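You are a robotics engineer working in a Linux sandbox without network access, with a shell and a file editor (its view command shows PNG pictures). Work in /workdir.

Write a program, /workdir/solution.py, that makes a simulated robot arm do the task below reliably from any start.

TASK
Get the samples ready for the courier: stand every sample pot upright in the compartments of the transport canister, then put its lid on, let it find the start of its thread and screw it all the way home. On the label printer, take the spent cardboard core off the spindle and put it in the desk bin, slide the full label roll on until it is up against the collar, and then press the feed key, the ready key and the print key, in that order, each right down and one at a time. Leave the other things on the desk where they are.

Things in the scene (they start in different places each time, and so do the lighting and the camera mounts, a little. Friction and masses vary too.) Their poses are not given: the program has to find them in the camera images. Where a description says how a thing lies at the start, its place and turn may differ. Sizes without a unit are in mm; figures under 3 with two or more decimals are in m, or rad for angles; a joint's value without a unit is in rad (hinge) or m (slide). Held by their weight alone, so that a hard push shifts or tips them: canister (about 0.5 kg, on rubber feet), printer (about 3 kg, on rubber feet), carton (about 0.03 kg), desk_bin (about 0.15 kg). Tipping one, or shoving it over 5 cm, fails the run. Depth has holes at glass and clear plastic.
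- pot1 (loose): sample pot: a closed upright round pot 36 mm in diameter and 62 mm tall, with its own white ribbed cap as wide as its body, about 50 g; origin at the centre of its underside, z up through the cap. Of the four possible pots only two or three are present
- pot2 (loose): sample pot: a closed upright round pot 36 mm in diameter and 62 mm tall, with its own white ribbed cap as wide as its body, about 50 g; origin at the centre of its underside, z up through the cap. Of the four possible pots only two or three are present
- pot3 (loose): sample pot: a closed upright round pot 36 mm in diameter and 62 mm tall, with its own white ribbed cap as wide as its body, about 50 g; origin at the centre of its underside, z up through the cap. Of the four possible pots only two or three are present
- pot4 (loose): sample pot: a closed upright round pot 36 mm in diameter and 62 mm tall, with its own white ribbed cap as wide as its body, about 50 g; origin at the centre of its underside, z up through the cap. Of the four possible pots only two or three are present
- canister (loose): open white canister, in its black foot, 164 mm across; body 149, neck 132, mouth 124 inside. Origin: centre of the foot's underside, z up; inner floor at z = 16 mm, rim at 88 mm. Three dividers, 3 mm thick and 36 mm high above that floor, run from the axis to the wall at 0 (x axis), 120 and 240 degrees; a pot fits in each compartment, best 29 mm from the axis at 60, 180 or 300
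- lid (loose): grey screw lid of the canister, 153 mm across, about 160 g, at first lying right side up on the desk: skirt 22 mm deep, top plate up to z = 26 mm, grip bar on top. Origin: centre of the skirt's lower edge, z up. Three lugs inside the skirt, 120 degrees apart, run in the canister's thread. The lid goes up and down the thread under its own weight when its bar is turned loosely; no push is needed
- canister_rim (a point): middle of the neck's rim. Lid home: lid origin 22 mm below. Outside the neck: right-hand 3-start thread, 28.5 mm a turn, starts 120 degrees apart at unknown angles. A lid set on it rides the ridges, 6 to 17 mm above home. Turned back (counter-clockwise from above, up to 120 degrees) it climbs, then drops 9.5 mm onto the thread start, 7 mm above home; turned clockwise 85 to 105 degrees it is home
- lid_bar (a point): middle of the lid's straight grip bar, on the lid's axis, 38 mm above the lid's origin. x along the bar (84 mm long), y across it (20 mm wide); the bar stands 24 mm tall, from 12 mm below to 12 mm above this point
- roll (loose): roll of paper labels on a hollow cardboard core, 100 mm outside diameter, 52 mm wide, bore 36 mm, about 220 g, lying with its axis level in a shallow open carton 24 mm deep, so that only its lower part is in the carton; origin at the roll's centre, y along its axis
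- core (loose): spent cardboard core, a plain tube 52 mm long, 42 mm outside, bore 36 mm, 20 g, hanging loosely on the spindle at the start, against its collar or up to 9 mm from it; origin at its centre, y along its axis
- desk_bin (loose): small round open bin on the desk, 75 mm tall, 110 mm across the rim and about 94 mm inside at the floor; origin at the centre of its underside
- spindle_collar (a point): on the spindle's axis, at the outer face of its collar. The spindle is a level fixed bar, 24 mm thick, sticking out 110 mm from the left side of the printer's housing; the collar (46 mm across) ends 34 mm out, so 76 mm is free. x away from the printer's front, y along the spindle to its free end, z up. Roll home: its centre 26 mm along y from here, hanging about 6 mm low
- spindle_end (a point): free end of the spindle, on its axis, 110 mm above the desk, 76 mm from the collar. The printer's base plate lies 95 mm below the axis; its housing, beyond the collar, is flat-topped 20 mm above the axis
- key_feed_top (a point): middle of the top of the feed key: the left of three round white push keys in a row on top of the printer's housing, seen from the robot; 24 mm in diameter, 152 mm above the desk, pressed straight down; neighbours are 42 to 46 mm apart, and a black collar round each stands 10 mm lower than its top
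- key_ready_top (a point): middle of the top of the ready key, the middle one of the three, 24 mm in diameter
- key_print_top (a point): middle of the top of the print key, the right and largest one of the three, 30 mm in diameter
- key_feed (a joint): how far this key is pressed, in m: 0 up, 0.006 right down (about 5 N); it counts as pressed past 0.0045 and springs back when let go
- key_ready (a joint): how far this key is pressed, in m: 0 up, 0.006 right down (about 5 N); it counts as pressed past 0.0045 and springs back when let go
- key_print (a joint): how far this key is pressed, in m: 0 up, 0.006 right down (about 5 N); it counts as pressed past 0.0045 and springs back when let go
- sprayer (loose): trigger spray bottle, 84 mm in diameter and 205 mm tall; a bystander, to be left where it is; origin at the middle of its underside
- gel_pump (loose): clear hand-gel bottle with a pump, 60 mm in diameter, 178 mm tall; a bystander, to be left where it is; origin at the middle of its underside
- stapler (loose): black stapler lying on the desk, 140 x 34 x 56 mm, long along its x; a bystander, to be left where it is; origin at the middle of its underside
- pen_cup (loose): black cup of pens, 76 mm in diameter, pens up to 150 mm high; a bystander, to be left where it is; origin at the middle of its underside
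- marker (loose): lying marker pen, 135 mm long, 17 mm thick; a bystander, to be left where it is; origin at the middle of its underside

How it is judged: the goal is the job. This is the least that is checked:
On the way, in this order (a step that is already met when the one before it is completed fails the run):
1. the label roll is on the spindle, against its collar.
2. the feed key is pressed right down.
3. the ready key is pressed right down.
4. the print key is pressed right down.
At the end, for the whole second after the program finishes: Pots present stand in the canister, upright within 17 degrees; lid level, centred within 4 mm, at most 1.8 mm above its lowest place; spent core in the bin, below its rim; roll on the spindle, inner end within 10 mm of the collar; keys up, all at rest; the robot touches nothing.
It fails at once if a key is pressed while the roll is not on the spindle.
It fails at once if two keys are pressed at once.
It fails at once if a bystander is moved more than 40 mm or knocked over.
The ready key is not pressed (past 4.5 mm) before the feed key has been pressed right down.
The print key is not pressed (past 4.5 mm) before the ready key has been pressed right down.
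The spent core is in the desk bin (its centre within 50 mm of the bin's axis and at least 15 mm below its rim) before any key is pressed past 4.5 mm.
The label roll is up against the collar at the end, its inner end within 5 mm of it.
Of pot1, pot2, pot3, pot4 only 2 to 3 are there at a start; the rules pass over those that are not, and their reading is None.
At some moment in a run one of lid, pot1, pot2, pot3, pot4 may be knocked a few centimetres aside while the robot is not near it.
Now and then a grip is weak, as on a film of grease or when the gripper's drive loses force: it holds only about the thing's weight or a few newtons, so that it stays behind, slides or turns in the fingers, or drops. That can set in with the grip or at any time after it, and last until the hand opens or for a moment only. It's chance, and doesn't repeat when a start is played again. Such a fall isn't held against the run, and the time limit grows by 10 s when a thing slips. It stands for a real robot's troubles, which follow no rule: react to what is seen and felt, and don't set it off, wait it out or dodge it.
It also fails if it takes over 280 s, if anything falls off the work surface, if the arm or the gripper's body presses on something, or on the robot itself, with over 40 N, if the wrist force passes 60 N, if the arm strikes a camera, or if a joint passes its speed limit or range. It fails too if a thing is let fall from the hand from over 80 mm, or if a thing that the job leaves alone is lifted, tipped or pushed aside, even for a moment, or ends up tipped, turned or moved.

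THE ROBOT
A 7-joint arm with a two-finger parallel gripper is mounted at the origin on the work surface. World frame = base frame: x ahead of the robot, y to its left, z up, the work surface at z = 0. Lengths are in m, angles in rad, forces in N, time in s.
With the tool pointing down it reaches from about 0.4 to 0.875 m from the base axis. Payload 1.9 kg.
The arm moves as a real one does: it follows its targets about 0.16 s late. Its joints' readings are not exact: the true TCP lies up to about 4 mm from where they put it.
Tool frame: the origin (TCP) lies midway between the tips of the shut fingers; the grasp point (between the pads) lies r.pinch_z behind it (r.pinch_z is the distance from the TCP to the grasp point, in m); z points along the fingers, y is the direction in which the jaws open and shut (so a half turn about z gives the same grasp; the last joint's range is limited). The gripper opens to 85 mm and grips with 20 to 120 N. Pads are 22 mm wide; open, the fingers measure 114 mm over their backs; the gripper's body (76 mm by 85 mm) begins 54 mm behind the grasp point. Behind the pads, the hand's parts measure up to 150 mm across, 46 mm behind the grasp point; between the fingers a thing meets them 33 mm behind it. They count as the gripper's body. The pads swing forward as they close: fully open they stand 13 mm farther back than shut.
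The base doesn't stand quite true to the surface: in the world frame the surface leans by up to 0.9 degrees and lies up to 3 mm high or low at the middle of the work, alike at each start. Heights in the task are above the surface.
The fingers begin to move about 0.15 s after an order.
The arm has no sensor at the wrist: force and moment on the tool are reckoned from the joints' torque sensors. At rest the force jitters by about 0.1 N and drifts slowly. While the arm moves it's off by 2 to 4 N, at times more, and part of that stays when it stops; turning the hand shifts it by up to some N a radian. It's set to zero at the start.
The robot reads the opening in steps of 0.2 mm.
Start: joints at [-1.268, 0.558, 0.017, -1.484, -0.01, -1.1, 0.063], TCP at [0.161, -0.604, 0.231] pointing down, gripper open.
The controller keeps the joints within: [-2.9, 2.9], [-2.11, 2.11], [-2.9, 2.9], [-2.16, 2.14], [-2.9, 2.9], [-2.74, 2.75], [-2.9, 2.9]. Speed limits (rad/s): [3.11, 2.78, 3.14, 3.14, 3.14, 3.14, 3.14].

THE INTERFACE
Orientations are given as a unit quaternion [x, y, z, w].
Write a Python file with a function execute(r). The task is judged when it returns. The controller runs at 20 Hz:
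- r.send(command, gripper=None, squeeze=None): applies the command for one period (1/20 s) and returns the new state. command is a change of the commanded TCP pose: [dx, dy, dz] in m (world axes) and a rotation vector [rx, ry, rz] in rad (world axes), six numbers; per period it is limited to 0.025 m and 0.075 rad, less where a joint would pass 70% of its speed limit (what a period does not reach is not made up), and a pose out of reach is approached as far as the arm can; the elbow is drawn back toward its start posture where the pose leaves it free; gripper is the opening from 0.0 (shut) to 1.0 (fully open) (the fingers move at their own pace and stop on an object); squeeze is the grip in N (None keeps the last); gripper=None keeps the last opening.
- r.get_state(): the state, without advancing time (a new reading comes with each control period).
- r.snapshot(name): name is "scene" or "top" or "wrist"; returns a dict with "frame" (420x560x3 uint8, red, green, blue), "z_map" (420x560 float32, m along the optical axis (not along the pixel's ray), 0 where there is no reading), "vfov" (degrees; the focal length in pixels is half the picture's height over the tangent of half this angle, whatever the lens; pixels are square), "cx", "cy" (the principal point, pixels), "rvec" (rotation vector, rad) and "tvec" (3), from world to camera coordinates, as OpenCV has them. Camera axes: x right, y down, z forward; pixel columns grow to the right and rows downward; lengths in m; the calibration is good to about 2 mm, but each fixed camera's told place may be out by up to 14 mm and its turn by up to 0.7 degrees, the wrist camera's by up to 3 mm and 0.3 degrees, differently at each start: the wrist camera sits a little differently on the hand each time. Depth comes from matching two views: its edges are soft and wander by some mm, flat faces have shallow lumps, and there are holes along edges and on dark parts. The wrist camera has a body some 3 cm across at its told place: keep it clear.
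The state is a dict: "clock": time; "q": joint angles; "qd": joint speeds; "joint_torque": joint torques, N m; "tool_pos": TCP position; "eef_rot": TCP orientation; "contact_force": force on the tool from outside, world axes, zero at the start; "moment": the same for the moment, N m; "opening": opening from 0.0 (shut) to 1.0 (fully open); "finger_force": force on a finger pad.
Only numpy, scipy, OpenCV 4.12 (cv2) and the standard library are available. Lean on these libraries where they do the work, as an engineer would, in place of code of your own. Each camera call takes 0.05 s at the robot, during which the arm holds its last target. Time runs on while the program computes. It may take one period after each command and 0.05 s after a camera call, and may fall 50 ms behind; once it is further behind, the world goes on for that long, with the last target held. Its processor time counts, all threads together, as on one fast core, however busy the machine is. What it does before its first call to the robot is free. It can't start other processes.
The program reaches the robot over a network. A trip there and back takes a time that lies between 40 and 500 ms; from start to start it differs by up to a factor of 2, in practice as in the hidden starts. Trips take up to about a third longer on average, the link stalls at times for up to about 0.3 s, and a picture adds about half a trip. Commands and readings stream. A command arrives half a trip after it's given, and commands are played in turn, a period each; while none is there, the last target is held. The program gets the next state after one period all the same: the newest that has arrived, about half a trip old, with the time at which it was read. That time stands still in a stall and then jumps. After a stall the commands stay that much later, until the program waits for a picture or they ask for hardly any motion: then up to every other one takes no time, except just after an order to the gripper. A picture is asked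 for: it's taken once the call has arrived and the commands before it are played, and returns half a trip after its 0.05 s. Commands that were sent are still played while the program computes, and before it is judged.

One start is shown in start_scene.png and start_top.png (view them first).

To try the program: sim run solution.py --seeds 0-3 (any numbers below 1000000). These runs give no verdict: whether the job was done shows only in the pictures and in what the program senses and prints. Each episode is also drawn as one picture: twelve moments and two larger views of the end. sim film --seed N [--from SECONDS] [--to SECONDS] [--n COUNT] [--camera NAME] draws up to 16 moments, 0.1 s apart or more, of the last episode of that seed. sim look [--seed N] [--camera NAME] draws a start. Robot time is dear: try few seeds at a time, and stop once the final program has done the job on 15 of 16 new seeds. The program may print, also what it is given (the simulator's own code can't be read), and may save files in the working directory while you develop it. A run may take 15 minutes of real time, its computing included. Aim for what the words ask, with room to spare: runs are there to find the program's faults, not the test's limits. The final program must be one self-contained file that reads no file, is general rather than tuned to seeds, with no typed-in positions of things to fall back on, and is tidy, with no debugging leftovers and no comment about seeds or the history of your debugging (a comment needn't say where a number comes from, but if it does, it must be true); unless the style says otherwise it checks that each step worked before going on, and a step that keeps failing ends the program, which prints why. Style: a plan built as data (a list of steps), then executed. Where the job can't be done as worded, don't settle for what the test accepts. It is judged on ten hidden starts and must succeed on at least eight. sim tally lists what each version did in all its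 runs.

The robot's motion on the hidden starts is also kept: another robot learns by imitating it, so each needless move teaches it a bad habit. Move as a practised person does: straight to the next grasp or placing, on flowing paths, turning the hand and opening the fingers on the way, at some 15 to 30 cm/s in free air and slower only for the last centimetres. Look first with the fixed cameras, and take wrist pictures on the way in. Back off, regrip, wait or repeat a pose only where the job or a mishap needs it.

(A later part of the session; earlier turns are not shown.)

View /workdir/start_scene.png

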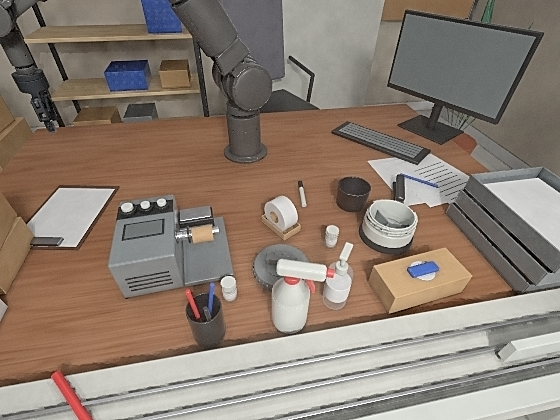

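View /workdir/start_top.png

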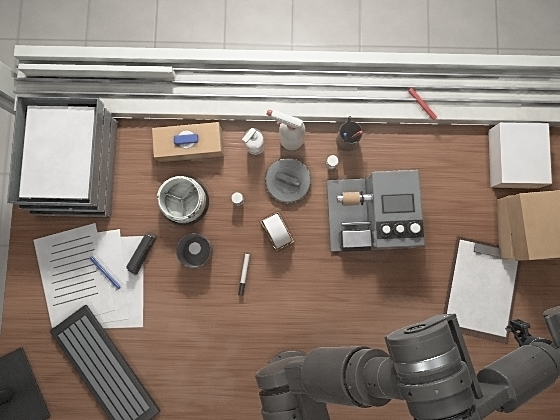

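```bash
cd /workdir; python3 - <<'E'
from ed import *
rep('''A pose is [x, y, z, yaw, lean]: yaw is the heading of the tool's x axis (the camera's
side), lean the tool's turn about the jaw axis, 0 when it points straight down.''',
'''A pose is [x, y, z, yaw, lean, cant]. Yaw is the heading of the tool's x axis (the camera's
side); lean and cant turn the tool about its y and x axes, and are 0 when it points down.''',
"UP = np.array([0.0, 0.0, 1.0, 0.0, 0.0])","UP, TURN = np.eye(6)[2:4]",
'''def pose(xy, z, yaw, lean=0.0):
    return np.array([xy[0], xy[1], z, yaw, lean])''','''def pose(xy, z, yaw, lean=0.0, cant=0.0):
    return np.array([xy[0], xy[1], z, yaw, lean, cant])''',
'''    return Rotation.from_euler("ZYX", [p[3], p[4], np.pi])
''','''    return Rotation.from_euler("ZYX", [p[3], p[4], np.pi + p[5]])


def shifted(p, offset):
    """A pose moved by an offset in its own tool frame."""
    return np.r_[p[:3] + orientation(p).apply(offset), p[3:]]


def backed(p, distance):
    return shifted(p, [0, 0, -distance])


def wrist_yaw(xy, yaw):
    """The same heading, counted so that the last joint turns least at this place."""
    return bearing(xy) + wrap(yaw - bearing(xy))
''',
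"WRIST_RANGE = 2.7 ","REACH = (0.41, 0.86)\nWRIST_RANGE = 2.75",
"0.0765, 0.026, 0.050, 0.032, 0.020","0.0765, 0.026, 0.050, 0.033\nBAR_LENGTH, BAR_WIDTH = 0.084, 0.020\nLOOSE_JAW, LOOSE_PLAY = 0.034, 0.51  # jaws this wide turn this far before they meet the bar",
"LID_GRIP, BAR_WIDTH =","LID_GRIP =",
"THREAD_START, THREAD_CREST = 0.007, 0.0165","THREAD_FOUND, THREAD_CREST = 0.009, 0.0165  # lid heights above home: just after the drop, and just before",
'''        self.valid = depth > 0
''','''        self.valid = depth > 0
        self.smooth = self.valid & (cv2.morphologyEx(depth, cv2.MORPH_GRADIENT, np.ones((3, 3), np.uint8)) < 0.007)
''',
'''        mask = cv2.morphologyEx(mask.astype(np.uint8), cv2.MORPH_OPEN, np.ones((3, 3), np.uint8))
        count, labels, stats, _ = cv2.connectedComponentsWithStats(mask)
        return [self.points[labels == i] for i in range(1, count) if stats[i, cv2.CC_STAT_AREA] >= least]
''','''        return [self.points[region] for region in regions(mask, least)]
''',
'''class View:''','''def regions(mask, least):
    """The connected parts of a mask that have at least so many pixels, specks removed."""
    mask = cv2.morphologyEx(mask.astype(np.uint8), cv2.MORPH_OPEN, np.ones((3, 3), np.uint8))
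    count, labels, stats, _ = cv2.connectedComponentsWithStats(mask)
    return [labels == i for i in range(1, count) if stats[i, cv2.CC_STAT_AREA] >= least]


class View:''',
'''        self.height = self.points[..., 2] - self.desk(self.points)
''','''        self.height = self.points[..., 2] - self.desk(self.points)
        self.grey = self.saturation < 70
''',
'''            self.in_tool = cv2.transform(seen, np.c_[mount.axes, mount.true])
''','''            self.in_tool = cv2.transform(seen, np.c_[mount.axes, mount.true])
            self.free = self.smooth & (self.in_tool[..., 2] > 0.006)
''',
"            self.tool_axes = self.axes @ mount.axes.T\n            self.tcp = self.eye - self.tool_axes @ mount.told\n            self.eye = self.tcp + self.tool_axes @ mount.true\n",
"            self.eye += self.axes @ mount.axes.T @ (mount.true - mount.told)\n")
s=open('solution.py').read()
s=s[:s.index("# ---------------------------------------------------------------- wrist measurements")]
s+='''# ---------------------------------------------------------------- wrist measurements

def standing_pots(view, floor=0.0):
    """Centres of the caps of the pots that stand on a floor at this height."""
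    top = floor + POT_HEIGHT
    caps = map(outline, view.blobs(view.band(top - 0.004, top + 0.005) & view.grey))
    return [xy for xy, length, width, _ in caps if width > 0.029 and length < 0.043]


def fallen_pots(view):
    """Centre and axis (toward the cap) of each toppled pot.

    From the bottom up a pot shows a clear band, its label, a clear band and its cap.
    The clear bands are holes in the depth, and the cap follows the label at their spacing.
    """
    holes = [np.argwhere(hole) for hole in regions(~view.valid & view.grey & (view.value > 70), 150)]
    pots = []
    for lower, upper in permutations(holes, 2):
        spacing = np.round(upper.mean(axis=0) - lower.mean(axis=0)).astype(int)
        if not 20 < norm(spacing) < 80:
            continue
        label = np.zeros(view.valid.shape, np.uint8)
        cv2.fillConvexPoly(label, cv2.convexHull(np.vstack([lower, upper])[:, ::-1].astype(np.int32)), 1)
        label = cv2.erode(label * view.smooth, np.ones((5, 5), np.uint8)) > 0
        cap = view.points[np.roll(label, spacing, (0, 1)) & view.free]
        label = view.points[label]
        if min(len(label), len(cap)) < 100:
            continue
        middle, axis = label.mean(axis=0), cap.mean(axis=0) - label.mean(axis=0)
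        if abs(norm(axis) - 0.031) > 0.008:
            continue
        inward = (middle - view.eye) / norm(middle - view.eye)
        centre, axis, share = fit_cylinder(np.vstack([label, cap]), POT_RADIUS, 0.1, middle + 0.015 * inward + axis / 2, axis)
        if share > 0.85 and axis[2] < 0.96:
            pots.append((centre + axis * ((middle - centre) @ axis + 0.008), axis))
    return pots


def cylinders(view, mask, radius, length, least):
    """Centre and axis of each cylinder of this size, lying or standing, among the masked pixels."""
    found = []
    for points in view.blobs(mask, least):
        xy, extent, width, angle = outline(points)
        if extent > np.hypot(2 * radius, length) + 0.03 or width < 0.7 * min(2 * radius, length):
            continue
        top, fits = np.percentile(points[:, 2], 98), []
        for drop, axis in ((radius, [*heading(angle + np.pi / 2), 0]), (radius, [*heading(angle), 0]), (length / 2, UP[:3])):
            fits.append(fit_cylinder(points, radius, length, np.r_[xy, top - drop], np.array(axis)))
            if fits[-1][2] > 0.97:
                break
        centre, axis, share = max(fits, key=lambda fit: fit[2])
        if share > 0.7:
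            found.append((centre, axis))
    return found


def measure_rim(view, guess):
    rim = view.around(view.band(CAN_RIM - 0.003, CAN_RIM + 0.004), guess, 0.095)
    return fit_circle(enough(rim, 200, "the canister")[:, :2], CAN_NECK, guess)


def measure_divider(view, axis):
    spokes = view.around(view.band(0.04, 0.055), axis, 0.052)[:, :2] - axis
    spokes = thin(enough(spokes[norm(spokes) > 0.012], 40, "the dividers"))
    angles = np.radians(np.arange(0, 120, 0.5))
    gaps = norm(spokes) * wrap(bearing(spokes) - angles[:, None], 2 * np.pi / 3)
    return angles[np.exp(-(gaps / 0.0025) ** 2).sum(axis=1).argmax()]


def measure_lid(view):
    """The lid's origin and the tool orientation that fits its bar, as a pose; None if it is not in view."""
    mask = view.free & view.grey & (view.height > 0.012)
    grid, ok = view.points[::12, ::12], mask[::12, ::12]
    ok = ok[:-2, :-2] & ok[2:, :-2] & ok[:-2, 2:]
    seeds = grid[:-2, :-2][ok]
    normals = np.cross(grid[2:, :-2][ok] - seeds, grid[:-2, 2:][ok] - seeds)
    normals /= norm(normals)[:, None]
    seeds, normals = seeds[normals[:, 2] > 0.6], normals[normals[:, 2] > 0.6]
    support = (np.abs(normals @ seeds.T - np.sum(normals * seeds, axis=1)[:, None]) < 0.002) & (cdist(seeds, seeds) < 0.15)
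    for _ in range(6):
        if support.sum(axis=1).max(initial=0) < 15:
            break
        members = support[support.sum(axis=1).argmax()].copy()
        support[:, members] = False
        a, b, c = fit_plane(seeds[members])
        frame = Rotation.align_vectors([[-a, -b, 1]], [UP[:3]])[0].as_matrix()
        above = view.points @ frame[:, 2].astype(np.float32) - c * frame[2, 2]
        for points in view.blobs(mask & (np.abs(above - (LID_TOP - LID_PLATE)) < 0.004), 300):
            points = points @ frame
            xy, length, width, angle = outline(points)
            if abs(length - BAR_LENGTH) < 0.007 and abs(width - BAR_WIDTH) < 0.006:
                return frame @ np.r_[xy, np.median(points[:, 2]) - LID_TOP], frame, angle
    return None


def measure_plate(view, xy):
    """How far a lid on the canister stands above home, and its tilt."""
    mask = view.band(CAN_RIM, CAN_RIM + 0.04) & (view.in_tool[..., 0] > 0.016) & view.smooth
    points = view.points[mask]
    plane = fit_plane(thin(enough(points[np.abs(norm(points[:, :2] - xy) - 0.06) < 0.009], 200, "the lid"), 3000))
    return plane[:2] @ xy + plane[2] - view.desk(xy) - LID_HOME - LID_PLATE, norm(plane[:2] - view.plane[:2])


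def measure_bar(view, xy, angle, start, end):
    """The point on the spindle's axis beside xy, from its bare stretch between start and end."""
    bar = view.around(view.band(SPINDLE_HEIGHT + 0.002, SPINDLE_HEIGHT + 0.016) & view.smooth, xy, 0.085)
    along, across = local(bar, xy, angle)
    section = np.c_[across, bar[:, 2]][(along > start) & (along < end) & (np.abs(across) < 0.03)]
    enough(section, 30, "the spindle")
    across, z = fit_circle(section, SPINDLE_RADIUS, [np.median(section[:, 0]), view.desk(xy) + SPINDLE_HEIGHT])
    return np.r_[xy + across * heading(angle + np.pi / 2), z]


def measure_spindle(view, guess, angle):
    """Centre of the collar's face and the spindle's heading, from rough values of both."""
    along, across = local(view.points[view.band(HOUSING_TOP - 0.003, HOUSING_TOP + 0.004)], guess, angle)
    near = np.abs(along + COLLAR_OUT) < 0.024
    along, across, edge = along[near], across[near], []
    for middle in np.arange(-0.12, 0.075, 0.004):
        strip = along[np.abs(across - middle) < 0.002]
        if abs(middle) > 0.022 and len(strip) > 20:
            edge.append((middle, np.sort(strip)[-3]))
    edge = np.array(enough(edge, 6, "the printer's side"))
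    side, slope = robust_fit(lambda c: c[0] + c[1] * edge[:, 0] - edge[:, 1], [np.median(edge[:, 1]), 0]).x
    xy, angle = guess[:2] + (side + COLLAR_OUT) * heading(angle), angle - np.arctan(slope)
    return measure_bar(view, xy, angle, -0.026, -0.01), angle


def held_profile(view, half_width, depth):
    """Tool x and z of the points seen in a slice between the jaws, down to a depth past the TCP."""
    points = view.in_tool[view.smooth & view.grey & (np.abs(view.in_tool[..., 1]) < half_width)][:, [0, 2]]
    points = points[(points[:, 1] > -0.045) & (points[:, 1] < depth) & (np.abs(points[:, 0]) < 0.08)]
    return enough(points, 150, "anything between the fingers")


def held_pot(view):
    """The held pot's origin in the tool frame."""
    profile = held_profile(view, 0.005, 0.02)
    cap = profile[profile[:, 1] < np.percentile(profile[:, 1], 3) + 0.008]
    return np.array([np.percentile(cap[:, 0], 98) - POT_RADIUS, 0, np.median(cap[:, 1]) + POT_HEIGHT])


def held_lid(view):
    """The held lid's origin in the tool frame, and the lean that levels it."""
    profile = held_profile(view, 0.004, 0.03)
    x, z = enough(profile[np.abs(profile[:, 0]) < 0.028], 100, "the lid's bar").T
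    slope, top = np.polyfit(x, z, 1)
    along, down = local(profile, np.array([0, top]), np.arctan(slope))
    middle = np.percentile(along[np.abs(down) < 0.003], 99) - BAR_LENGTH / 2
    x, z = middle * heading(np.arctan(slope)) + LID_TOP * heading(np.arctan(slope) + np.pi / 2)
    return np.array([x, 0, top + z]), -np.arctan(slope)


def held_roll(view):
    """The held roll's centre in the tool frame."""
    x, z = fit_circle(held_profile(view, 0.015, 0.035), ROLL_RADIUS, [0, ROLL_GRIP])
    return np.array([x, 0, z])


# ---------------------------------------------------------------- room to move

def hand_boxes(jaw, load=None):
    """The hand as boxes: centre x, half length in x and in y, heights of underside and top over the TCP."""
    boxes = [(0, 0.012, jaw / 2 + 0.015, 0, 0.04), (0, 0.018, jaw / 2 + 0.032, 0.038, 0.07),
             (0, 0.02, 0.064, 0.06, 0.1), (0, 0.04, 0.044, 0.072, 0.15), (0.07, 0.032, 0.028, 0.125, 0.165),
             (0, 0.05, 0.05, 0.15, 0.26), (0, 0.09, 0.11, 0.26, 0.38)]
    return np.array(boxes + ([load] if load else []))


def leaned(boxes, lean):
    """Narrow upright boxes that trace the edges of leaning ones."""
    if abs(lean) < 0.05:
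        return boxes
    centre, half_x, half_y, bottom, top = boxes.T[..., None]
    x = centre + half_x * np.sign(lean) * np.array([-1, -0.5, 0, 0.5, 1, 1, 1, 1, 1])
    up = bottom + (top - bottom) * np.array([0, 0, 0, 0, 0, 0.25, 0.5, 0.75, 1])
    x, up = x * np.cos(lean) + up * np.sin(lean), up * np.cos(lean) - x * np.sin(lean)
    return np.dstack(np.broadcast_arrays(x, half_x / 4, half_y, up, up)).reshape(-1, 5)


class Obstacles:
    """Top points of the things on the desk, and the room they leave the hand."""

    def __init__(self, points):
        self.points = points

    def remove(self, xy, radius, below):
        self.points = self.points[(norm(self.points[:, :2] - xy[:2]) > radius) | (self.points[:, 2] > below)]

    def add(self, xy, radius, height):
        disc = np.mgrid[-radius:radius:0.006, -radius:radius:0.006].reshape(2, -1).T
        disc = disc[norm(disc) <= radius] + xy[:2]
        self.points = np.vstack([self.points, np.c_[disc, np.full(len(disc), height)]])

    def heights(self, points, spread):
        """Height of the known things at or near these places."""
        grid = np.zeros(MAP_SHAPE)
        cells, inside = DeskMap.cells(self.points)
        np.maximum.at(grid, tuple(cells[inside].T), self.points[inside, 2])
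        cells = DeskMap.cells(points.reshape(-1, points.shape[-1]))[0].clip(0, np.subtract(MAP_SHAPE, 1))
        return ndimage.maximum_filter(grid, spread)[tuple(cells.T)].reshape(points.shape[:-1])

    def gaps(self, p, boxes):
        """For each box and nearby point: their level distance, and the TCP height that clears the point."""
        centre, half_x, half_y, underside, _ = leaned(boxes, p[4]).T[..., None]
        x, y = local(self.points, p, p[3])
        near = (np.abs(y) < 0.125) & (x > (centre - half_x).min() - 0.03) & (x < (centre + half_x).max() + 0.03)
        level = np.hypot(np.maximum(np.abs(x[near] - centre) - half_x, 0), np.maximum(np.abs(y[near]) - half_y, 0))
        return level, self.points[near, 2] - underside

    def clearance(self, p, boxes):
        level, height = self.gaps(p, boxes)
        return np.hypot(level, np.maximum(p[2] - height, 0)).min(initial=0.1)

    def choose(self, poses, boxes, effort):
        """Of the given poses, one that the wrist can take, that leaves room and costs little effort."""
        poses = [np.r_[p[:3], wrist_yaw(p, p[3]), p[4:]] for p in poses]
        best, least = None, np.inf
        for p in sorted((p for p in poses if abs(p[3] - bearing(p)) + 0.6 * abs(p[4]) <= WRIST_RANGE), key=effort):
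            if effort(p) >= least:
                break
            cost = effort(p) + (max(0, 0.022 - self.clearance(p, boxes)) / 0.006) ** 3
            if cost < least:
                best, least = p, cost
        return best

    def route(self, start, goal, boxes, margin=0.022):
        """Waypoints of a straight passage that arches over whatever stands in the way."""
        count = int(max(norm(goal[:2] - start[:2]) / 0.015, norm(goal[3:] - start[3:]) / 0.15)) + 2
        line = np.linspace(start, goal, count)
        radius = norm(line[:, :2])
        line[:, :2] *= np.maximum(min(radius[0], radius[-1], REACH[0] + 0.02) / radius, 1)[:, None]
        for p in line:
            level, height = self.gaps(p, boxes)
            p[2] = max(p[2], height[level < margin * 0.7].max(initial=-1) + margin)
        arch = []
        for i in range(count):
            while len(arch) > 1 and line[arch[-1], 2] <= np.interp(arch[-1], [arch[-2], i], line[[arch[-2], i], 2]):
                arch.pop()
            arch.append(i)
        line[:, 2] = np.interp(range(count), arch, line[arch, 2])
        return [*line, goal]


# ---------------------------------------------------------------- the arm

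def trajectory(waypoints, speed=FREE_SPEED, blend=0.018, first=0.1, lead=0.0, last=0.1):
    """One pose per period along the waypoints, corners rounded over about `blend`.

    The speed is at most `first` over the opening stretch `lead`, and tapers to `last` at the end.
    """
    scale = np.r_[1, 1, 1, TURN_RADIUS * np.array([1, 2, 2])]
    corners = np.array(waypoints) * scale
    marks = np.r_[0, np.cumsum(norm(np.diff(corners, axis=0)))]
    if marks[-1] < 1e-4:
        return np.array(waypoints[-1:])
    s = np.linspace(0, marks[-1], int(marks[-1] / 0.001) + 20)
    path = np.column_stack([np.interp(s, marks, column) for column in corners.T])
    sigma = min(blend / s[1], len(s) / 5)
    pad = int(4 * sigma) + 1
    path = np.pad(path, ((pad, pad), (0, 0)), "reflect", reflect_type="odd")
    path = ndimage.gaussian_filter1d(path, sigma, axis=0)[pad:-pad]
    ds = np.maximum(norm(np.diff(path, axis=0)), 1e-9)
    s = np.r_[0, np.cumsum(ds)]
    bend = norm(np.gradient(np.gradient(path, s, axis=0), s, axis=0))
    v = np.minimum(speed, np.sqrt(ACCELERATION / (bend + 1e-6)))
    v = np.minimum(v, np.minimum(first + 5 * (s - lead).clip(0), last + 4 * (s[-1] - s)))
    v[[0, -1]] = 0
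    gain = 2 * ACCELERATION * s
    v = np.sqrt(np.minimum(np.minimum.accumulate(v ** 2 - gain) + gain,
                           np.minimum.accumulate((v ** 2 + gain)[::-1])[::-1] - gain).clip(0))
    t = np.r_[0, np.cumsum(2 * ds / (v[1:] + v[:-1]))]
    ticks = np.linspace(0, t[-1], int(np.ceil(t[-1] / PERIOD)) + 1)[1:]
    return np.column_stack([np.interp(ticks, t, column) for column in path.T]) / scale


class Arm:
    """Streams poses to the robot, watching the force on the hand and the grip."""

    def __init__(self, robot):
        self.robot = robot
        self.mount = calibrate_wrist(robot.snapshot("wrist"), robot.get_state())
        self.state = robot.get_state()
        self.pose = self.measured
        self.jaw, self.squeeze, self.firm = JAW_MAX, SOFT_GRIP, SOFT_GRIP
        self.rest = self.force
        self.held = self.gripped_at = self.last_felt = None

    @property
    def opening(self):
        return self.state["opening"] * JAW_MAX

    @property
    def force(self):
        return np.array(self.state["contact_force"])

    @property
    def measured(self):
        position = np.array(self.state["tool_pos"])
        yaw, lean, cant = Rotation.from_quat(self.state["eef_rot"]).as_euler("ZYX")
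        return np.r_[position, wrist_yaw(position, yaw), lean, wrap(cant - np.pi)]

    def look(self):
        return View(self.robot.snapshot("wrist"), self.mount)

    def command(self, target):
        turn = (orientation(target) * orientation(self.pose).inv()).as_rotvec()
        self.state = self.robot.send(np.r_[target[:3] - self.pose[:3], turn], self.jaw / JAW_MAX, self.squeeze)
        self.pose = np.array(target)

    def wait(self, seconds, until=lambda: False):
        for _ in range(round(seconds / PERIOD)):
            if until():
                return True
            self.command(self.pose)
        return until()

    def settle(self, within=0.002):
        return self.wait(0.7, lambda: norm(self.measured[:3] - self.pose[:3]) < within)

    def make_up(self):
        """Finish a move that the controller cut short."""
        for _ in range(2):
            if self.settle(0.003) and norm(self.measured[3:] - self.pose[3:]) < 0.05:
                return
            goal, self.pose = self.pose, self.measured
            self.move(goal, speed=0.1)

    def move(self, *waypoints, jaw=None, limit=18, until=None, centred=False, **pace):
        """Follow the waypoints; True if `until` ended the move early.

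        The jaws are set on the way. `centred` steers out the sideways drift of a turn on the spot.
        """
        path = trajectory([self.pose, *waypoints], **pace)
        trim = np.zeros(6)
        for i, target in enumerate(path):
            if jaw is not None and i >= len(path) // 4:
                self.jaw = jaw
            if centred:
                trim[:2] = np.clip(trim[:2] + 0.1 * (target - self.measured)[:2], -0.007, 0.007)
            step = target + trim - self.pose
            self.command(target + trim)
            if until and until():
                return True
            self.watch_force(step, limit)
            if self.held:
                self.watch_grip(step)
        return False

    def watch_force(self, step, limit):
        push = self.force - self.rest
        self.rest += push.clip(-0.45, 0.45)
        if -push @ step[:3] > limit * max(norm(step[:3]), 1e-4) or norm(push) > 42:
            self.give_way(0.003 * push / norm(push))
            raise Mishap("the hand met something")

    def watch_grip(self, step):
        if norm(self.measured[:3] - self.gripped_at[:3]) > 0.006:
            self.squeeze = self.firm
        if self.state["finger_force"] > 0.5:
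            self.last_felt = self.measured
        elif abs(self.opening - self.held) > 0.003:
            if step[2] < -0.7 * norm(step[:3]):
                self.give_way(np.zeros(3))
            else:
                for share in (0.8, 0.6, 0.4, 0.2):
                    self.command(self.pose + share * step)
            self.held = None
            raise Mishap("it slipped out of the fingers")

    def give_way(self, offset):
        """Take the target back at once to where the hand really is."""
        target = np.r_[self.measured[:3] + offset, self.pose[3:]]
        for p in np.linspace(self.pose, target, int(norm(target - self.pose) / 0.022) + 2)[1:]:
            self.command(p)
        self.wait(0.3)

    def grip(self, width, squeeze):
        """Close gently, since the pads push forward as they squeeze; the full squeeze follows lift-off."""
        self.jaw, self.squeeze, self.firm = 0.0, SOFT_GRIP, squeeze
        self.wait(0.2)
        self.wait(1.2, lambda: self.opening < width + 0.002 and self.state["finger_force"] > 0.5 * SOFT_GRIP
                  or self.opening < 0.5 * width)
        if abs(self.opening - width) > 0.005:
            raise Mishap(f"the fingers closed to {self.opening * 1000:.0f} mm, not {width * 1000:.0f} mm")
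        self.held, self.gripped_at, self.last_felt = width, self.pose, self.pose

    def release(self, jaw):
        self.jaw, self.held = jaw, None
        self.wait(1.2, lambda: self.opening > jaw - 0.004)


# ---------------------------------------------------------------- the job

# A thing as found: where it is, how to take it (None if it already is where it belongs),
# and, if it has fallen over, the lean of the hand that stands it up.
Found = namedtuple("Found", "place grasp upright", defaults=(None, None))


class Job:
    """What is known of the desk, and the actions that work on it."""

    def __init__(self, robot):
        view = View(robot.snapshot("top"))
        self.robot, self.map, self.arm = robot, DeskMap(view), Arm(robot)
        self.aside = self.arm.pose
        self.canister, self.divider = self.map.canister()
        self.lid, self.bar = self.map.lid()
        self.roll, self.roll_heading = self.map.roll()
        self.bin = self.map.bin()
        self.keys = self.map.keys()
        self.core = self.map.core(self.keys[0])
        self.spindle = bearing(self.keys[0] - self.keys[2])
        self.collar = np.r_[self.core - 0.03 * heading(self.spindle), SPINDLE_HEIGHT]
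        pots = enough(self.map.pots([(self.canister, 0.085), (self.roll, 0.05), (self.lid, 0.075)]), 2, "the pots")
        self.pots = sorted(pots, key=lambda xy: norm(xy - self.aside[:2]))
        self.room = Obstacles(self.map.obstacles())
        self.from_map = [self.canister, self.lid, self.roll, self.bin, self.keys, self.core, self.collar, *self.pots]
        self.map_offset = np.zeros(2)
        self.shift_map(-view.plane[:2] * view.eye[2])
        self.realign = True
        self.disturbed = False
        self.dropped_at = None
        self.filled = []
        self.canister_z = self.lid_rise = 0.0
        self.key_depth = KEY_TRAVEL

    # ---- shared moves

    def shift_map(self, offset):
        for place in (*self.from_map, self.room.points):
            place[..., :2] += offset - self.map_offset
        self.map_offset = offset

    def look(self):
        """A wrist picture; the first one in a part of the desk also lines the map up."""
        view = self.arm.look()
        if self.realign:
            self.shift_map(self.map.offset_to(view, view.smooth & (view.in_tool[..., 2] > 0.05)))
            self.realign = False
        return view

    def travel(self, goal, *onward, leave=(), load=None, jaw=None, **pace):
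        """In one motion: out through `leave`, over the obstacles to the goal, and on."""
        arm = self.arm
        boxes = hand_boxes(max(arm.opening, jaw or 0), load)
        arm.move(*leave, *self.room.route([arm.pose, *leave][-1], goal, boxes), *onward, jaw=jaw, **pace)

    def least_turn(self, poses, jaw, room=None):
        return (room or self.room).choose(poses, hand_boxes(jaw), lambda p: abs(p[3] - self.arm.pose[3]) + 3 * abs(p[4]))

    def room_around(self, view, centre, axis, radius, length):
        """The obstacles round a cylinder that is to be taken: what the wrist sees, and the map's tall things."""
        seen = view.points[::3, ::3][(view.free & (view.height > 0.012))[::3, ::3]]
        seen = seen[cylinder_distance(seen, centre, axis, radius, length) > 0.005]
        return Obstacles(np.vstack([thin(seen, 2500), self.room.points[self.room.points[:, 2] > 0.11]]))

    def unknown(self, view):
        """Pixels that stand above everything on the map."""
        return view.free & (view.height > self.room.heights(view.points, 3) + 0.008)

    def reach(self, what, find, hover, jaw, also=()):
        """Come over a thing, measure it and go down round it. `also`: where else it may have got to."""
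        arm, found = self.arm, None
        if self.dropped_at is None or norm(self.dropped_at - hover[:2]) < 0.04:
            self.travel(hover, jaw=jaw)
            found = find(self.look())
            if found and self.disturbed and norm(found.place[:2] - hover[:2]) > 0.015:
                found = self.confirm(find, found)
        found = found or self.search(what, find, [*also, hover[:2]])
        self.dropped_at = None
        if found.grasp is None:
            return found
        if not REACH[0] - 0.04 < norm(found.grasp[:2]) < REACH[1]:
            raise Mishap(f"{what} is out of reach")
        change = found.grasp - arm.pose
        near, pace = backed(found.grasp, 0.05), dict(speed=0.15, blend=0.01, last=0.03, limit=12)
        if norm(found.grasp[4:]) > 0.1:
            self.travel(backed(found.grasp, 0.07), jaw=jaw)
            arm.make_up()
            arm.move(found.grasp, **dict(pace, speed=0.05))
        elif norm(change[:2]) > 0.025 or abs(change[3]) > 0.4 or arm.jaw != jaw:
            self.travel(backed(found.grasp, 0.065), found.grasp, jaw=jaw, **pace)
        else:
            arm.move(near, found.grasp, **pace)
        return found

    def confirm(self, find, found):
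        """Look again from close above, until the thing is seen to lie still."""
        for _ in range(4):
            if found is None or found.grasp is None:
                return found
            self.travel(pose(found.place, found.grasp[2] + 0.11, found.grasp[3]))
            before, found = found, find(self.look())
            if found and norm(found.place - before.place) < 0.004:
                return found
        return None

    def search(self, what, find, places):
        """Look for a lost thing where it fell, at its usual places, then wherever the top camera sees a change."""
        def changes():
            self.travel(self.aside)
            self.arm.settle(0.01)
            plan = DeskMap(View(self.robot.snapshot("top")))
            xy = plan.xy + self.map_offset
            new = plan.seen & plan.band(self.room.heights(xy, 5) + 0.015, 0.18) & (norm(xy) > 0.3) & (norm(xy) < 0.9)
            new &= ndimage.maximum_filter(plan.height, 21) < 0.26
            parts = regions(ndimage.binary_closing(new, iterations=3), 25)
            yield from (xy[part].mean(axis=0) for part in sorted(parts, key=np.sum, reverse=True)[:4])

        usual = []
        for xy in ([] if self.dropped_at is None else [self.dropped_at]) + list(places):
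            if all(norm(xy - other) > 0.07 for other in usual):
                usual.append(xy)
        for xy in chain(usual, changes()):
            xy = xy * np.clip(norm(xy), REACH[0] + 0.02, REACH[1] - 0.06) / norm(xy)
            yaw = bearing(xy) + np.clip(self.arm.pose[3] - bearing(xy), -2, 2)
            self.travel(pose(xy, 0.23, yaw), jaw=JAW_MAX)
            self.arm.release(JAW_MAX)
            found = self.confirm(find, find(self.look()))
            if found:
                return found
        raise Mishap(f"cannot find {what}")

    def stand_up(self, found, height, size, jaw):
        """Turn a fallen thing upright and set it down on a free spot; `height` is that of its centre then."""
        arm = self.arm
        offset = orientation(found.grasp).inv().apply(found.grasp[:3] - found.place)
        load = (0, size, size + abs(offset[1]), -size - 0.01, size)
        spots = [shifted(pose(r * heading(a), height, a + side * np.pi / 2, found.upright), offset)
                 for r in np.arange(0.45, 0.7, 0.04) for a in np.arange(-0.6, 0.7, 0.08) for side in (-1, 1)]
        spot = self.room.choose(spots, hand_boxes(jaw, (0, size + 0.02, load[2] + 0.02, -0.1, 0)),
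                                lambda p: 8 * norm(p[:2] - arm.pose[:2]) + abs(p[3] - arm.pose[3]))
        self.travel(spot + 0.05 * UP, leave=[backed(arm.pose, 0.03) + 0.05 * UP], load=load, first=0.05, speed=0.22)
        arm.make_up()
        spot[2] += self.canister_z
        arm.move(spot + 0.007 * UP, last=0.02)
        self.touch(spot - 0.008 * UP, 0.008, 4)
        arm.release(jaw)
        arm.move(backed(arm.pose, 0.07), speed=0.1)
        return shifted(spot, -offset)[:2]

    def touch(self, goal, speed, force):
        """Creep toward a pose until something resists with this force; True if it did."""
        arm = self.arm
        direction, rest = (goal - arm.pose)[:3] / norm((goal - arm.pose)[:3]), arm.rest.copy()
        return arm.move(goal, speed=speed, limit=30, until=lambda: (rest - arm.force) @ direction > force)

    def recover(self):
        """After a mishap: put down what is still held, and draw the hand clear."""
        arm = self.arm
        self.disturbed = True
        if arm.last_felt is not None:
            self.dropped_at, arm.last_felt = arm.last_felt[:2], None
        if not arm.settle(0.005):
            arm.pose = arm.measured
        if arm.held:
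            self.touch(pose(arm.pose, 0.01, *arm.pose[3:]), 0.015, 5)
            arm.give_way(np.zeros(3))
        if arm.opening > 0.015 and arm.jaw == 0:
            arm.release(min(arm.opening + 0.012, JAW_MAX))
        if norm(arm.pose[4:]) > 0.1:
            arm.move(backed(arm.pose, 0.06), speed=0.1)

    def finish_step(self):
        self.disturbed, self.dropped_at, self.arm.last_felt = False, None, None

    # ---- pots

    def slot_pose(self, prefer):
        """Where a pot's origin goes in a free compartment, with the jaws along the wall."""
        angles = [a for a in self.divider + np.radians([60, 180, 300]) if all(abs(wrap(a - b)) > 1.04 for b in self.filled)]
        poses = [pose(self.canister + SLOT_RADIUS * heading(a), self.canister_z + CAN_FLOOR + POT_GRIP, a + turn)
                 for a in enough(angles, 1, "a free compartment") for turn in (0, np.pi)]
        return self.room.choose(poses, hand_boxes(0)[2:], lambda p: abs(p[3] - prefer)) - POT_GRIP * UP

    def count_pot_in(self, view):
        """True, and noted, if one more pot stands in the canister."""
        inside = [xy - self.canister for xy in standing_pots(view, CAN_FLOOR) if norm(xy - self.canister) < 0.058]
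        slots = [bearing(d) - wrap(bearing(d) - self.divider - np.pi / 3, 2 * np.pi / 3) for d in inside]
        new = [a for a in slots if all(abs(wrap(a - b)) > 1.04 for b in self.filled)]
        if new:
            self.filled.append(new[0])
            self.pots.pop(0)
        return bool(new)

    def find_pot(self, view):
        if self.disturbed and self.count_pot_in(view):
            return Found(self.canister)
        standing = [np.r_[xy, view.desk(xy) + floor + POT_HEIGHT / 2] for floor in (0, BASE_PLATE)
                    for xy in standing_pots(view, floor) if norm(xy - self.canister) > 0.08
                    and all(norm(xy - other) > 0.015 for other in self.pots[1:])]
        standing.sort(key=lambda centre: norm(centre[:2] - self.pots[0]))
        if standing:
            centre = standing[0]
            room = self.room_around(view, centre, UP[:3], POT_RADIUS, POT_HEIGHT)
            grasps = [pose(centre, centre[2] - POT_HEIGHT / 2 + POT_GRIP, self.arm.pose[3] + turn) for turn in ANY_TURN]
            return Found(centre, self.least_turn(grasps, POT_JAW - 0.016, room))
        for centre, axis in fallen_pots(view):
            tilt = np.arccos(axis[2])
            at = centre + 0.012 * axis
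            grasps = [backed(pose(at, at[2], bearing(side * axis), side * lean), -0.009)
                      for side in (1, -1) for lean in np.arange(max(tilt - MAX_LEAN, 0), MAX_LEAN, 0.15)]
            room = self.room_around(view, centre, axis, POT_RADIUS, POT_HEIGHT)
            grasp = self.least_turn(grasps, POT_JAW, room)
            if grasp is not None:
                return Found(centre, grasp, grasp[4] - tilt * np.sign(heading(grasp[3]) @ axis[:2]))
        return None

    def pick_pot(self):
        arm, xy = self.arm, self.pots[0]
        self.room.remove(xy, 0.028, 0.08)
        yaws = np.array([arm.pose[3], self.slot_pose(arm.pose[3])[3]])
        low = self.room.choose([pose(xy, POT_GRIP, yaw) for yaw in ANY_TURN], hand_boxes(POT_JAW),
                               lambda p: np.sum(np.abs(p[3] - yaws) ** 1.3))
        hover = low + (0.115 if self.realign else 0.085) * UP
        found = self.reach("the pot", self.find_pot, hover, POT_JAW, also=[self.canister] * self.disturbed)
        if found.grasp is None:
            return
        self.pots[0] = found.place[:2]
        arm.grip(2 * POT_RADIUS, 25 if found.upright is None else 50)
        if found.upright is not None:
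            self.pots[0] = self.stand_up(found, POT_HEIGHT / 2, 0.035, POT_JAW)
            self.pick_pot()

    def place_pot(self):
        arm = self.arm
        if not arm.held:
            return
        self.travel(self.slot_pose(arm.pose[3]) + (CAN_RIM - CAN_FLOOR + POT_GRIP + 0.022) * UP,
                    leave=[arm.pose + 0.07 * UP], load=(0, POT_RADIUS, POT_RADIUS, -POT_GRIP, 0), first=0.05)
        self.realign = not self.filled and not self.disturbed
        view = self.look()
        self.canister = measure_rim(view, self.canister)
        self.canister_z = view.desk(self.canister)
        if not self.filled:
            self.divider = measure_divider(view, self.canister)
        stand = shifted(self.slot_pose(arm.pose[3]) + 0.002 * UP, -held_pot(view))
        arm.move(stand + 0.07 * UP, stand, blend=0.008, speed=0.13, last=0.025, limit=10)
        arm.settle(0.005)
        arm.release(0.046)
        arm.move(pose(stand, 0.14, stand[3]))
        if not self.count_pot_in(self.look()):
            raise Mishap("the pot does not stand in its compartment")

    # ---- lid

    def lid_hold(self, rise, yaw):
        return pose(self.canister, self.canister_z + LID_HOME + rise + LID_GRIP, yaw)

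    def lid_is_seated(self, origin, tilt):
        return (norm(origin[:2] - self.canister) < 0.02 and tilt < 0.04
                and -0.004 < origin[2] - self.canister_z - LID_HOME < THREAD_CREST + 0.0025)

    def find_lid(self, view):
        lid = measure_lid(view)
        if lid is None:
            return None
        origin, frame, angle = lid
        grasps = []
        for turn in (0, np.pi):
            yaw, lean, cant = (Rotation.from_matrix(frame) * Rotation.from_euler("z", angle + turn)).as_euler("ZYX")
            tilt = (lean, cant) if np.hypot(lean, cant) > 0.04 else (0, 0)
            grasps.append(backed(pose(origin, origin[2], yaw, *tilt), LID_GRIP))
        if not self.lid_is_seated(origin, np.arccos(frame[2, 2])):
            return Found(origin, self.least_turn(grasps, LID_JAW))
        best = bearing(origin) + (1.2 if origin[2] - self.canister_z - LID_HOME < THREAD_FOUND else -1.0)
        return Found(origin, self.room.choose(grasps, hand_boxes(LID_JAW)[2:], lambda p: abs(p[3] - best)))

    def pick_lid(self):
        arm = self.arm
        self.room.remove(self.lid, LID_RADIUS + 0.008, 0.056)
        yaws = np.array([arm.pose[3], bearing(self.canister) + SCREW_START])
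        low = self.room.choose([pose(self.lid, LID_GRIP, self.bar + turn) for turn in (0, np.pi)], hand_boxes(LID_JAW),
                               lambda p: np.sum(np.abs(p[3] - yaws)))
        on_canister = norm(self.lid - self.canister) < 0.15
        found = self.reach("the lid", self.find_lid, low + (0.17 if on_canister else 0.1) * UP, LID_JAW)
        self.lid, self.bar = found.place[:2], found.grasp[3]
        if self.lid_is_seated(found.place, norm(found.grasp[4:])):
            self.canister, arm.jaw = self.lid, LOOSE_JAW
        else:
            arm.grip(BAR_WIDTH, 35)

    def place_lid(self):
        arm = self.arm
        if not arm.held:
            return
        yaw = bearing(self.canister) + SCREW_START
        carry = dict(load=(0, 0.07, 0.07, -LID_GRIP, 0), first=0.05, last=0.05)
        leave = [arm.pose + (0.04 + 0.07 * np.sin(norm(arm.pose[4:]))) * UP]
        if self.disturbed and norm(self.lid - self.canister) < 0.165:
            self.travel(shifted(self.lid_hold(0.075, yaw), [-0.08, 0, 0]), leave=leave, **carry)
            self.canister, leave = measure_rim(self.look(), self.canister), []
        self.travel(self.lid_hold(THREAD_CREST + 0.028, yaw), leave=leave, **carry)
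        self.lid = self.canister
        origin, lean = held_lid(self.look())
        seat = shifted(pose(self.canister, self.canister_z + LID_HOME + THREAD_CREST, yaw, lean * (abs(lean) > 0.02)), -origin)
        arm.move(seat + 0.018 * UP, seat, speed=0.06, blend=0.004, last=0.01, limit=10)
        arm.settle(0.003)
        arm.release(LOOSE_JAW)
        self.bar = yaw

    def check_lid_seated(self):
        self.lid_rise, tilt = measure_plate(self.look(), self.canister)
        if tilt > 0.04 or self.lid_rise > THREAD_CREST + 0.0025:
            raise Mishap("the lid sits askew on the neck")

    def turn_lid(self, angle, overrun=0.0, **options):
        """Turn the lid with loose jaws, the hand keeping a little ahead of it along the thread."""
        arm, sense = self.arm, np.sign(angle)
        meet = self.bar + sense * LOOSE_PLAY
        stop, end = np.clip([meet + angle, meet + angle + sense * overrun],
                            bearing(self.canister) - WRIST_RANGE, bearing(self.canister) + WRIST_RANGE)
        rise = self.lid_rise + (stop - meet) * THREAD_LEAD + sense * 0.0015
        arm.move(self.lid_hold(self.lid_rise - sense * 0.002, meet - sense * 0.2), self.lid_hold(rise, stop),
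                 self.lid_hold(rise, end), speed=0.25, blend=0.004, centred=True, limit=35, **options)
        self.bar = arm.pose[3] - sense * LOOSE_PLAY

    def find_thread(self):
        """Turn the lid back until it drops onto the start of its thread."""
        self.check_lid_seated()
        if self.lid_rise < THREAD_FOUND:
            return
        for _ in range(2):
            self.turn_lid(max(THREAD_CREST - self.lid_rise, 0) / THREAD_LEAD + 0.25)
            self.check_lid_seated()
            if self.lid_rise < THREAD_FOUND + 0.002:
                return
        raise Mishap("the lid did not drop into its thread")

    def screw_lid_home(self):
        arm = self.arm
        near_home = self.bar - LOOSE_PLAY - self.lid_rise / THREAD_LEAD + 0.15
        self.turn_lid(-max(self.lid_rise, 0.001) / THREAD_LEAD, overrun=0.3, last=0.02,
                      until=lambda: arm.measured[3] < near_home and arm.state["finger_force"] > 6)
        eased = pose(arm.pose, arm.pose[2] + 0.002, arm.measured[3] + 0.1)
        arm.jaw = LID_JAW
        arm.move(eased, eased + 0.045 * UP, blend=0.006)
        self.check_lid_seated()
        if self.lid_rise > 0.001:
            raise Mishap(f"the lid is still {self.lid_rise * 1000:.1f} mm above home")
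        self.room.add(self.canister, LID_RADIUS, LID_HOME + LID_PLATE)
        self.room.add(self.canister, BAR_LENGTH / 2, LID_HOME + LID_TOP)

    # ---- core

    def on_spindle(self, out, z, yaw):
        return pose(self.collar[:2] + out * heading(self.spindle), self.collar[2] + z, yaw)

    def hangs_on_spindle(self, centre):
        out, across = local(centre, self.collar, self.spindle)
        return 0 < out < SPINDLE_FREE + 0.01 and np.hypot(across, centre[2] + SAG - self.collar[2]) < 0.012

    def core_is_in_bin(self, view):
        return len(view.around(view.band(0.02, 0.06) & view.free & ~view.grey & (view.value > 50), self.bin, 0.043)) > 150

    def find_core(self, view):
        if self.disturbed and self.core_is_in_bin(view):
            return Found(self.bin)
        if not self.disturbed:
            self.collar, self.spindle = measure_spindle(view, self.collar, self.spindle)
        card = view.free & ~view.grey & (view.value > 50)
        out, across = local(view.points[card & view.band(0.112, 0.13)], self.collar, self.spindle)
        out = out[(np.abs(across) < 0.015) & (out > -0.003) & (out < 0.11)]
        if len(out) > 300:
            grasp = self.on_spindle(np.percentile(out, [3, 97]).mean(), -SAG - CORE_GRIP, self.spindle - np.pi)
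            return Found((grasp + CORE_GRIP * UP)[:3], grasp)
        for centre, axis in cylinders(view, card & self.unknown(view), CORE_RADIUS, CORE_LENGTH, 300):
            if abs(axis[2]) > 0.8:
                grasps = [pose(centre, centre[2], yaw) for yaw in ANY_TURN]
            else:
                grasps = [backed(pose(centre, centre[2], bearing(side * axis), lean), -0.009)
                          for side in (1, -1) for lean in (0, -0.3, 0.3, -0.6, 0.6)]
            return Found(centre, self.least_turn(grasps, CORE_JAW, self.room_around(view, centre, axis, CORE_RADIUS, CORE_LENGTH)))
        return None

    def pick_core(self):
        self.realign = not self.disturbed
        found = self.reach("the core", self.find_core, pose(self.core, 0.18, self.spindle - np.pi), CORE_JAW, also=[self.bin])
        if found.grasp is not None:
            self.core = found.place[:2]
            self.arm.grip(2 * CORE_RADIUS, SOFT_GRIP)

    def bin_core(self):
        arm, jaw = self.arm, 0.052
        if not arm.held:
            return
        load = (0, CORE_LENGTH / 2, CORE_RADIUS, -CORE_LENGTH / 2, 0.03)
        leave, pace = [backed(arm.pose, 0.06)], {}
        if self.hangs_on_spindle((arm.pose + CORE_GRIP * UP)[:3]):
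            off = self.on_spindle(SPINDLE_FREE + CORE_LENGTH / 2 + 0.014, -CORE_GRIP, arm.pose[3])
            leave, pace = [arm.pose + SAG * UP, off], dict(blend=0.006, lead=norm(off - arm.pose))
            self.room.points = self.room.points[np.hypot(*local(self.room.points, off, self.spindle)) > 0.0]
        low = self.room.choose([pose(self.bin, 0.036, arm.pose[3] + turn) for turn in ANY_TURN], hand_boxes(jaw)[3:],
                               lambda p: abs(p[3] - arm.pose[3]) ** 1.3 + abs(p[3] - wrap(self.roll_heading, np.pi)) ** 1.3)
        self.travel(low + 0.09 * UP, leave=leave, load=load, **pace)
        view = self.look()
        rim = enough(view.around(view.band(BIN_RIM - 0.008, BIN_RIM + 0.004), self.bin, 0.075), 60, "the bin")
        self.bin = fit_circle(rim[:, :2], BIN_RADIUS, self.bin)
        low = pose(self.bin, view.desk(self.bin) + low[2], low[3])
        arm.move(low + 0.065 * UP, low, blend=0.008, speed=0.15, last=0.05, limit=10)
        arm.release(jaw)
        arm.move(low + 0.085 * UP)
        if not self.core_is_in_bin(self.look()):
            raise Mishap("the core is not in the bin")

    # ---- roll

    def rolls(self, view):
        mask = view.free & view.grey & (view.height > 0.028)
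        out, across = local(view.points, self.collar, self.spindle)
        printer = (out < SPINDLE_FREE + 0.005) & (out > -0.22) & (across > -0.1) & (across < 0.17)
        mask &= ~printer | (out > -0.002) & (view.height > 0.128)
        if self.disturbed:
            mask &= printer | self.unknown(view)
        return cylinders(view, mask, ROLL_RADIUS, ROLL_WIDTH, 1500)

    def find_roll(self, view):
        for centre, axis in self.rolls(view):
            if abs(axis[2]) < 0.6:
                axis = axis * np.sign(axis[:2] @ heading(bearing(centre) + np.pi / 2))
                cant = np.arcsin(axis[2]) * (abs(axis[2]) > 0.06)
                return Found(centre, backed(pose(centre, centre[2], wrist_yaw(centre, bearing(axis) - np.pi / 2), 0, cant), ROLL_GRIP))
        return None

    def pick_roll(self):
        if not self.disturbed:
            self.room.remove(self.roll, 0.062, 0.115)
            self.room.add(self.roll, 0.06, CARTON_DEPTH)
        high = norm(self.roll - self.collar[:2]) < SPINDLE_FREE + 0.02
        found = self.reach("the roll", self.find_roll, pose(self.roll, 0.21 if high else 0.16, wrap(self.roll_heading, np.pi)), ROLL_JAW)
        self.roll, self.roll_heading = found.place[:2], found.grasp[3]
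        self.arm.grip(ROLL_WIDTH, 50)

    def bring_roll(self, yaw):
        """Carry the roll to just off the spindle's end, swinging in from where there is room."""
        arm = self.arm
        load = (0, ROLL_RADIUS, ROLL_WIDTH / 2, -ROLL_GRIP - ROLL_RADIUS, 0)
        ready = self.on_spindle(SPINDLE_FREE + ROLL_WIDTH / 2 + 0.008, ROLL_GRIP, yaw)
        tall = Obstacles(self.room.points[local(self.room.points, self.collar, self.spindle)[0] > SPINDLE_FREE + 0.015])
        entries = [shifted(ready, [-back, -out, 0]) for back, out in ((0, 0.03), (0.03, 0.02), (0.06, 0.016), (0.09, 0.016))]
        entry = tall.choose(entries, hand_boxes(ROLL_WIDTH, load), lambda p: 10 * norm(p - ready))
        self.travel(entry, ready, leave=[arm.pose + 0.045 * UP], load=load, blend=0.012, first=0.05, last=0.03)

    def slide_roll_on(self):
        arm, yaw = self.arm, self.spindle - np.pi / 2
        if self.hangs_on_spindle(backed(arm.pose, -ROLL_GRIP)[:3]):
            centre = np.array([0, 0, ROLL_GRIP])
        else:
            self.bring_roll(yaw)
            view = self.look()
            self.collar = measure_bar(view, self.collar[:2], self.spindle, 0.015, 0.06)
            centre = held_roll(view)

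        def at(out):
            return shifted(self.on_spindle(out, 0, yaw), -centre)

        lined_up = at(local(arm.pose, self.collar, self.spindle)[0])
        if norm(lined_up - arm.pose) > 0.004:
            arm.move(lined_up)
            arm.settle()
        arm.move(lined_up, at(ROLL_WIDTH / 2 + 0.003), blend=0.002, speed=0.09, first=0.035, lead=0.014, last=0.025, limit=12)
        self.touch(at(ROLL_WIDTH / 2 - 0.006), 0.012, 5)
        self.roll, self.roll_heading = arm.pose[:2], yaw
        arm.release(0.068)
        arm.move(arm.pose + 0.06 * UP)

    def check_roll_home(self):
        view = self.look()
        self.collar, _ = measure_spindle(view, self.collar, self.spindle)
        hanging = enough([centre for centre, _ in self.rolls(view) if self.hangs_on_spindle(centre)], 1, "the roll on the spindle")
        gap = local(hanging[0], self.collar, self.spindle)[0] - ROLL_WIDTH / 2
        if gap > 0.003:
            raise Mishap(f"the roll is {gap * 1000:.0f} mm short of the collar")
        self.room.add(hanging[0], ROLL_RADIUS, hanging[0][2] + ROLL_RADIUS)

    # ---- keys

    def find_keys(self):
        self.travel(shifted(pose(self.keys[0], 0.2, self.spindle - np.pi / 2), [-0.008, 0, 0]), jaw=0.0)
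        view = self.look()
        tops = [np.r_[outline(top)[0], np.median(top[:, 2])]
                for top in view.blobs(view.free & view.band(KEY_TOP - 0.004, KEY_TOP + 0.006) & view.grey, 300)
                if 0.018 < outline(top)[2] and outline(top)[1] < 0.036]
        self.keys = np.array([enough([top for top in tops if norm(top[:2] - key[:2]) < 0.02], 1, "the keys")[0]
                              for key in self.keys])

    def press_key(self, index):
        """Press with the shut fingers until the key is felt to hit its stop."""
        arm = self.arm
        top = pose(self.keys[index], self.keys[index][2], arm.pose[3])
        clear = pose(arm.pose, max(arm.pose[2], top[2] + 0.016), top[3])
        arm.move(clear, top + 0.016 * UP, top - (self.key_depth - 0.0005) * UP, speed=0.15, blend=0.004, last=0.008)
        rest = self.free_force
        if not arm.move(top - (KEY_TRAVEL + 0.005) * UP, speed=0.003, limit=30, until=lambda: (arm.force - rest)[2] > 8):
            raise Mishap("the key's stop was not felt")
        self.key_depth = top[2] - arm.measured[2]
        if self.key_depth < KEY_TRAVEL - 0.0025:
            raise Mishap("the key did not go down")

    def withdraw(self):
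        self.arm.move(self.arm.pose + 0.05 * UP)
        self.arm.settle(0.005)


Step = namedtuple("Step", "name actions")


def make_plan(job):
    return [
        *(Step(f"stand pot {n + 1} in the canister", [job.pick_pot, job.place_pot]) for n in range(len(job.pots))),
        Step("screw the lid on", [job.pick_lid, job.place_lid, job.find_thread, job.screw_lid_home]),
        Step("put the spent core in the bin", [job.pick_core, job.bin_core]),
        Step("slide the roll onto the spindle", [job.pick_roll, job.slide_roll_on, job.check_roll_home]),
        Step("press the feed key", [job.find_keys, partial(job.press_key, 0)]),
        Step("press the ready key", [partial(job.press_key, 1)]),
        Step("press the print key", [partial(job.press_key, 2)]),
        Step("lift the hand clear", [job.withdraw]),
    ]


def carry_out(step, job):
    for attempt in range(TRIES):
        try:
            if attempt:
                job.recover()
            for action in step.actions:
                action()
        except Mishap as mishap:
            reason = mishap
            print(f"{job.arm.state['clock']:5.1f} s  {step.name}: {mishap}")
        else:
            job.finish_step()
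            print(f"{job.arm.state['clock']:5.1f} s  {step.name}: done")
            return
    raise Mishap(f"could not {step.name} in {TRIES} tries: {reason}")


def execute(r):
    try:
        job = Job(r)
        for step in make_plan(job):
            carry_out(step, job)
    except Mishap as mishap:
        print(f"Stopped: {mishap}")
    else:
        print("The job is done.")
'''
open('solution.py','w').write(s)
rep("from collections import namedtuple\n","from collections import namedtuple\nfrom functools import partial\nfrom itertools import chain, permutations\n",
"from scipy.spatial.transform","from scipy.spatial.distance import cdist\nfrom scipy.spatial.transform",
"def outline(points):",'''def cylinder_distance(points, centre, axis, radius, length):
    """Signed distance of points from a cylinder's surface."""
    along = (points - centre) @ axis
    side, end = norm(points - centre - along[:, None] * axis) - radius, np.abs(along) - length / 2
    return np.hypot(side.clip(0), end.clip(0)) + np.maximum(side, end).clip(None, 0)


def fit_cylinder(points, radius, length, centre, axis):
    """Refine a cylinder's centre and axis; also gives the share of the points that lie on it."""
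    points, axis = thin(points), axis / norm(axis)
    sideways = np.linalg.svd(axis[None])[2][1:]

    def model(x):
        direction = axis + x[3:] @ sideways / radius
        return centre + x[:3], direction / norm(direction)

    fit = robust_fit(lambda x: cylinder_distance(points, *model(x), radius, length), np.zeros(5))
    return *model(fit.x), np.mean(np.abs(fit.fun) < 0.002)


def outline(points):''',
"            self.room.points = self.room.points[np.hypot(*local(self.room.points, off, self.spindle)) > 0.0]\n","",
"BIN_RIM, BIN_RADIUS = 0.075, 0.054\n","BIN_RIM, BIN_RADIUS = 0.075, 0.054\nBASE_PLATE, CARTON_DEPTH = 0.015, 0.024\nPOT_JAW, LID_JAW, CORE_JAW, ROLL_JAW = 0.058, 0.046, 0.064, 0.078\nSCREW_START = 0.2  # turn of the last joint that leaves room to turn the lid both ways\nMAX_LEAN = 1.05\n",
"TRIES = 5\n","TRIES = 5\nANY_TURN = np.radians(np.arange(0, 360, 10))\n",
'''        arm.move(clear, top + 0.016 * UP, top - (self.key_depth - 0.0005) * UP, speed=0.15, blend=0.004, last=0.008)
        rest = self.free_force
        if not arm.move(top - (KEY_TRAVEL + 0.005) * UP, speed=0.003, limit=30, until=lambda: (arm.force - rest)[2] > 8):
''','''        arm.move(clear, top + 0.016 * UP, top - (self.key_depth - 0.0005) * UP, speed=0.15, blend=0.004, last=0.015)
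        if not self.touch(top - (KEY_TRAVEL + 0.005) * UP, 0.003, 8):
''')
E
cat >> hook.py <<'E'
        w=[];prev=0
        for p,g,st in s.log:
            if g==0 and st['opening']>.15 and abs(st['opening']-prev)<.004 and 0<st['finger_force']<12: w.append((round(st['clock'],2),round(st['finger_force'],1),int(st['tool_pos'][2]*1e3)))
            prev=st['opening']
        if w: print('weak',len(w),w[::max(1,len(w)//8)])
def _wrapf(n):
    f=globals()[n]
    def g(*a,**k):
        o=f(*a,**k); print('     ',n,*[np.round(x,4) for x in (o if isinstance(o,tuple) else (o,))]); return o
    globals()[n]=g
for _n in ('held_pot','held_lid','held_roll','measure_plate'): _wrapf(_n)
E
./go.sh 0-3
```

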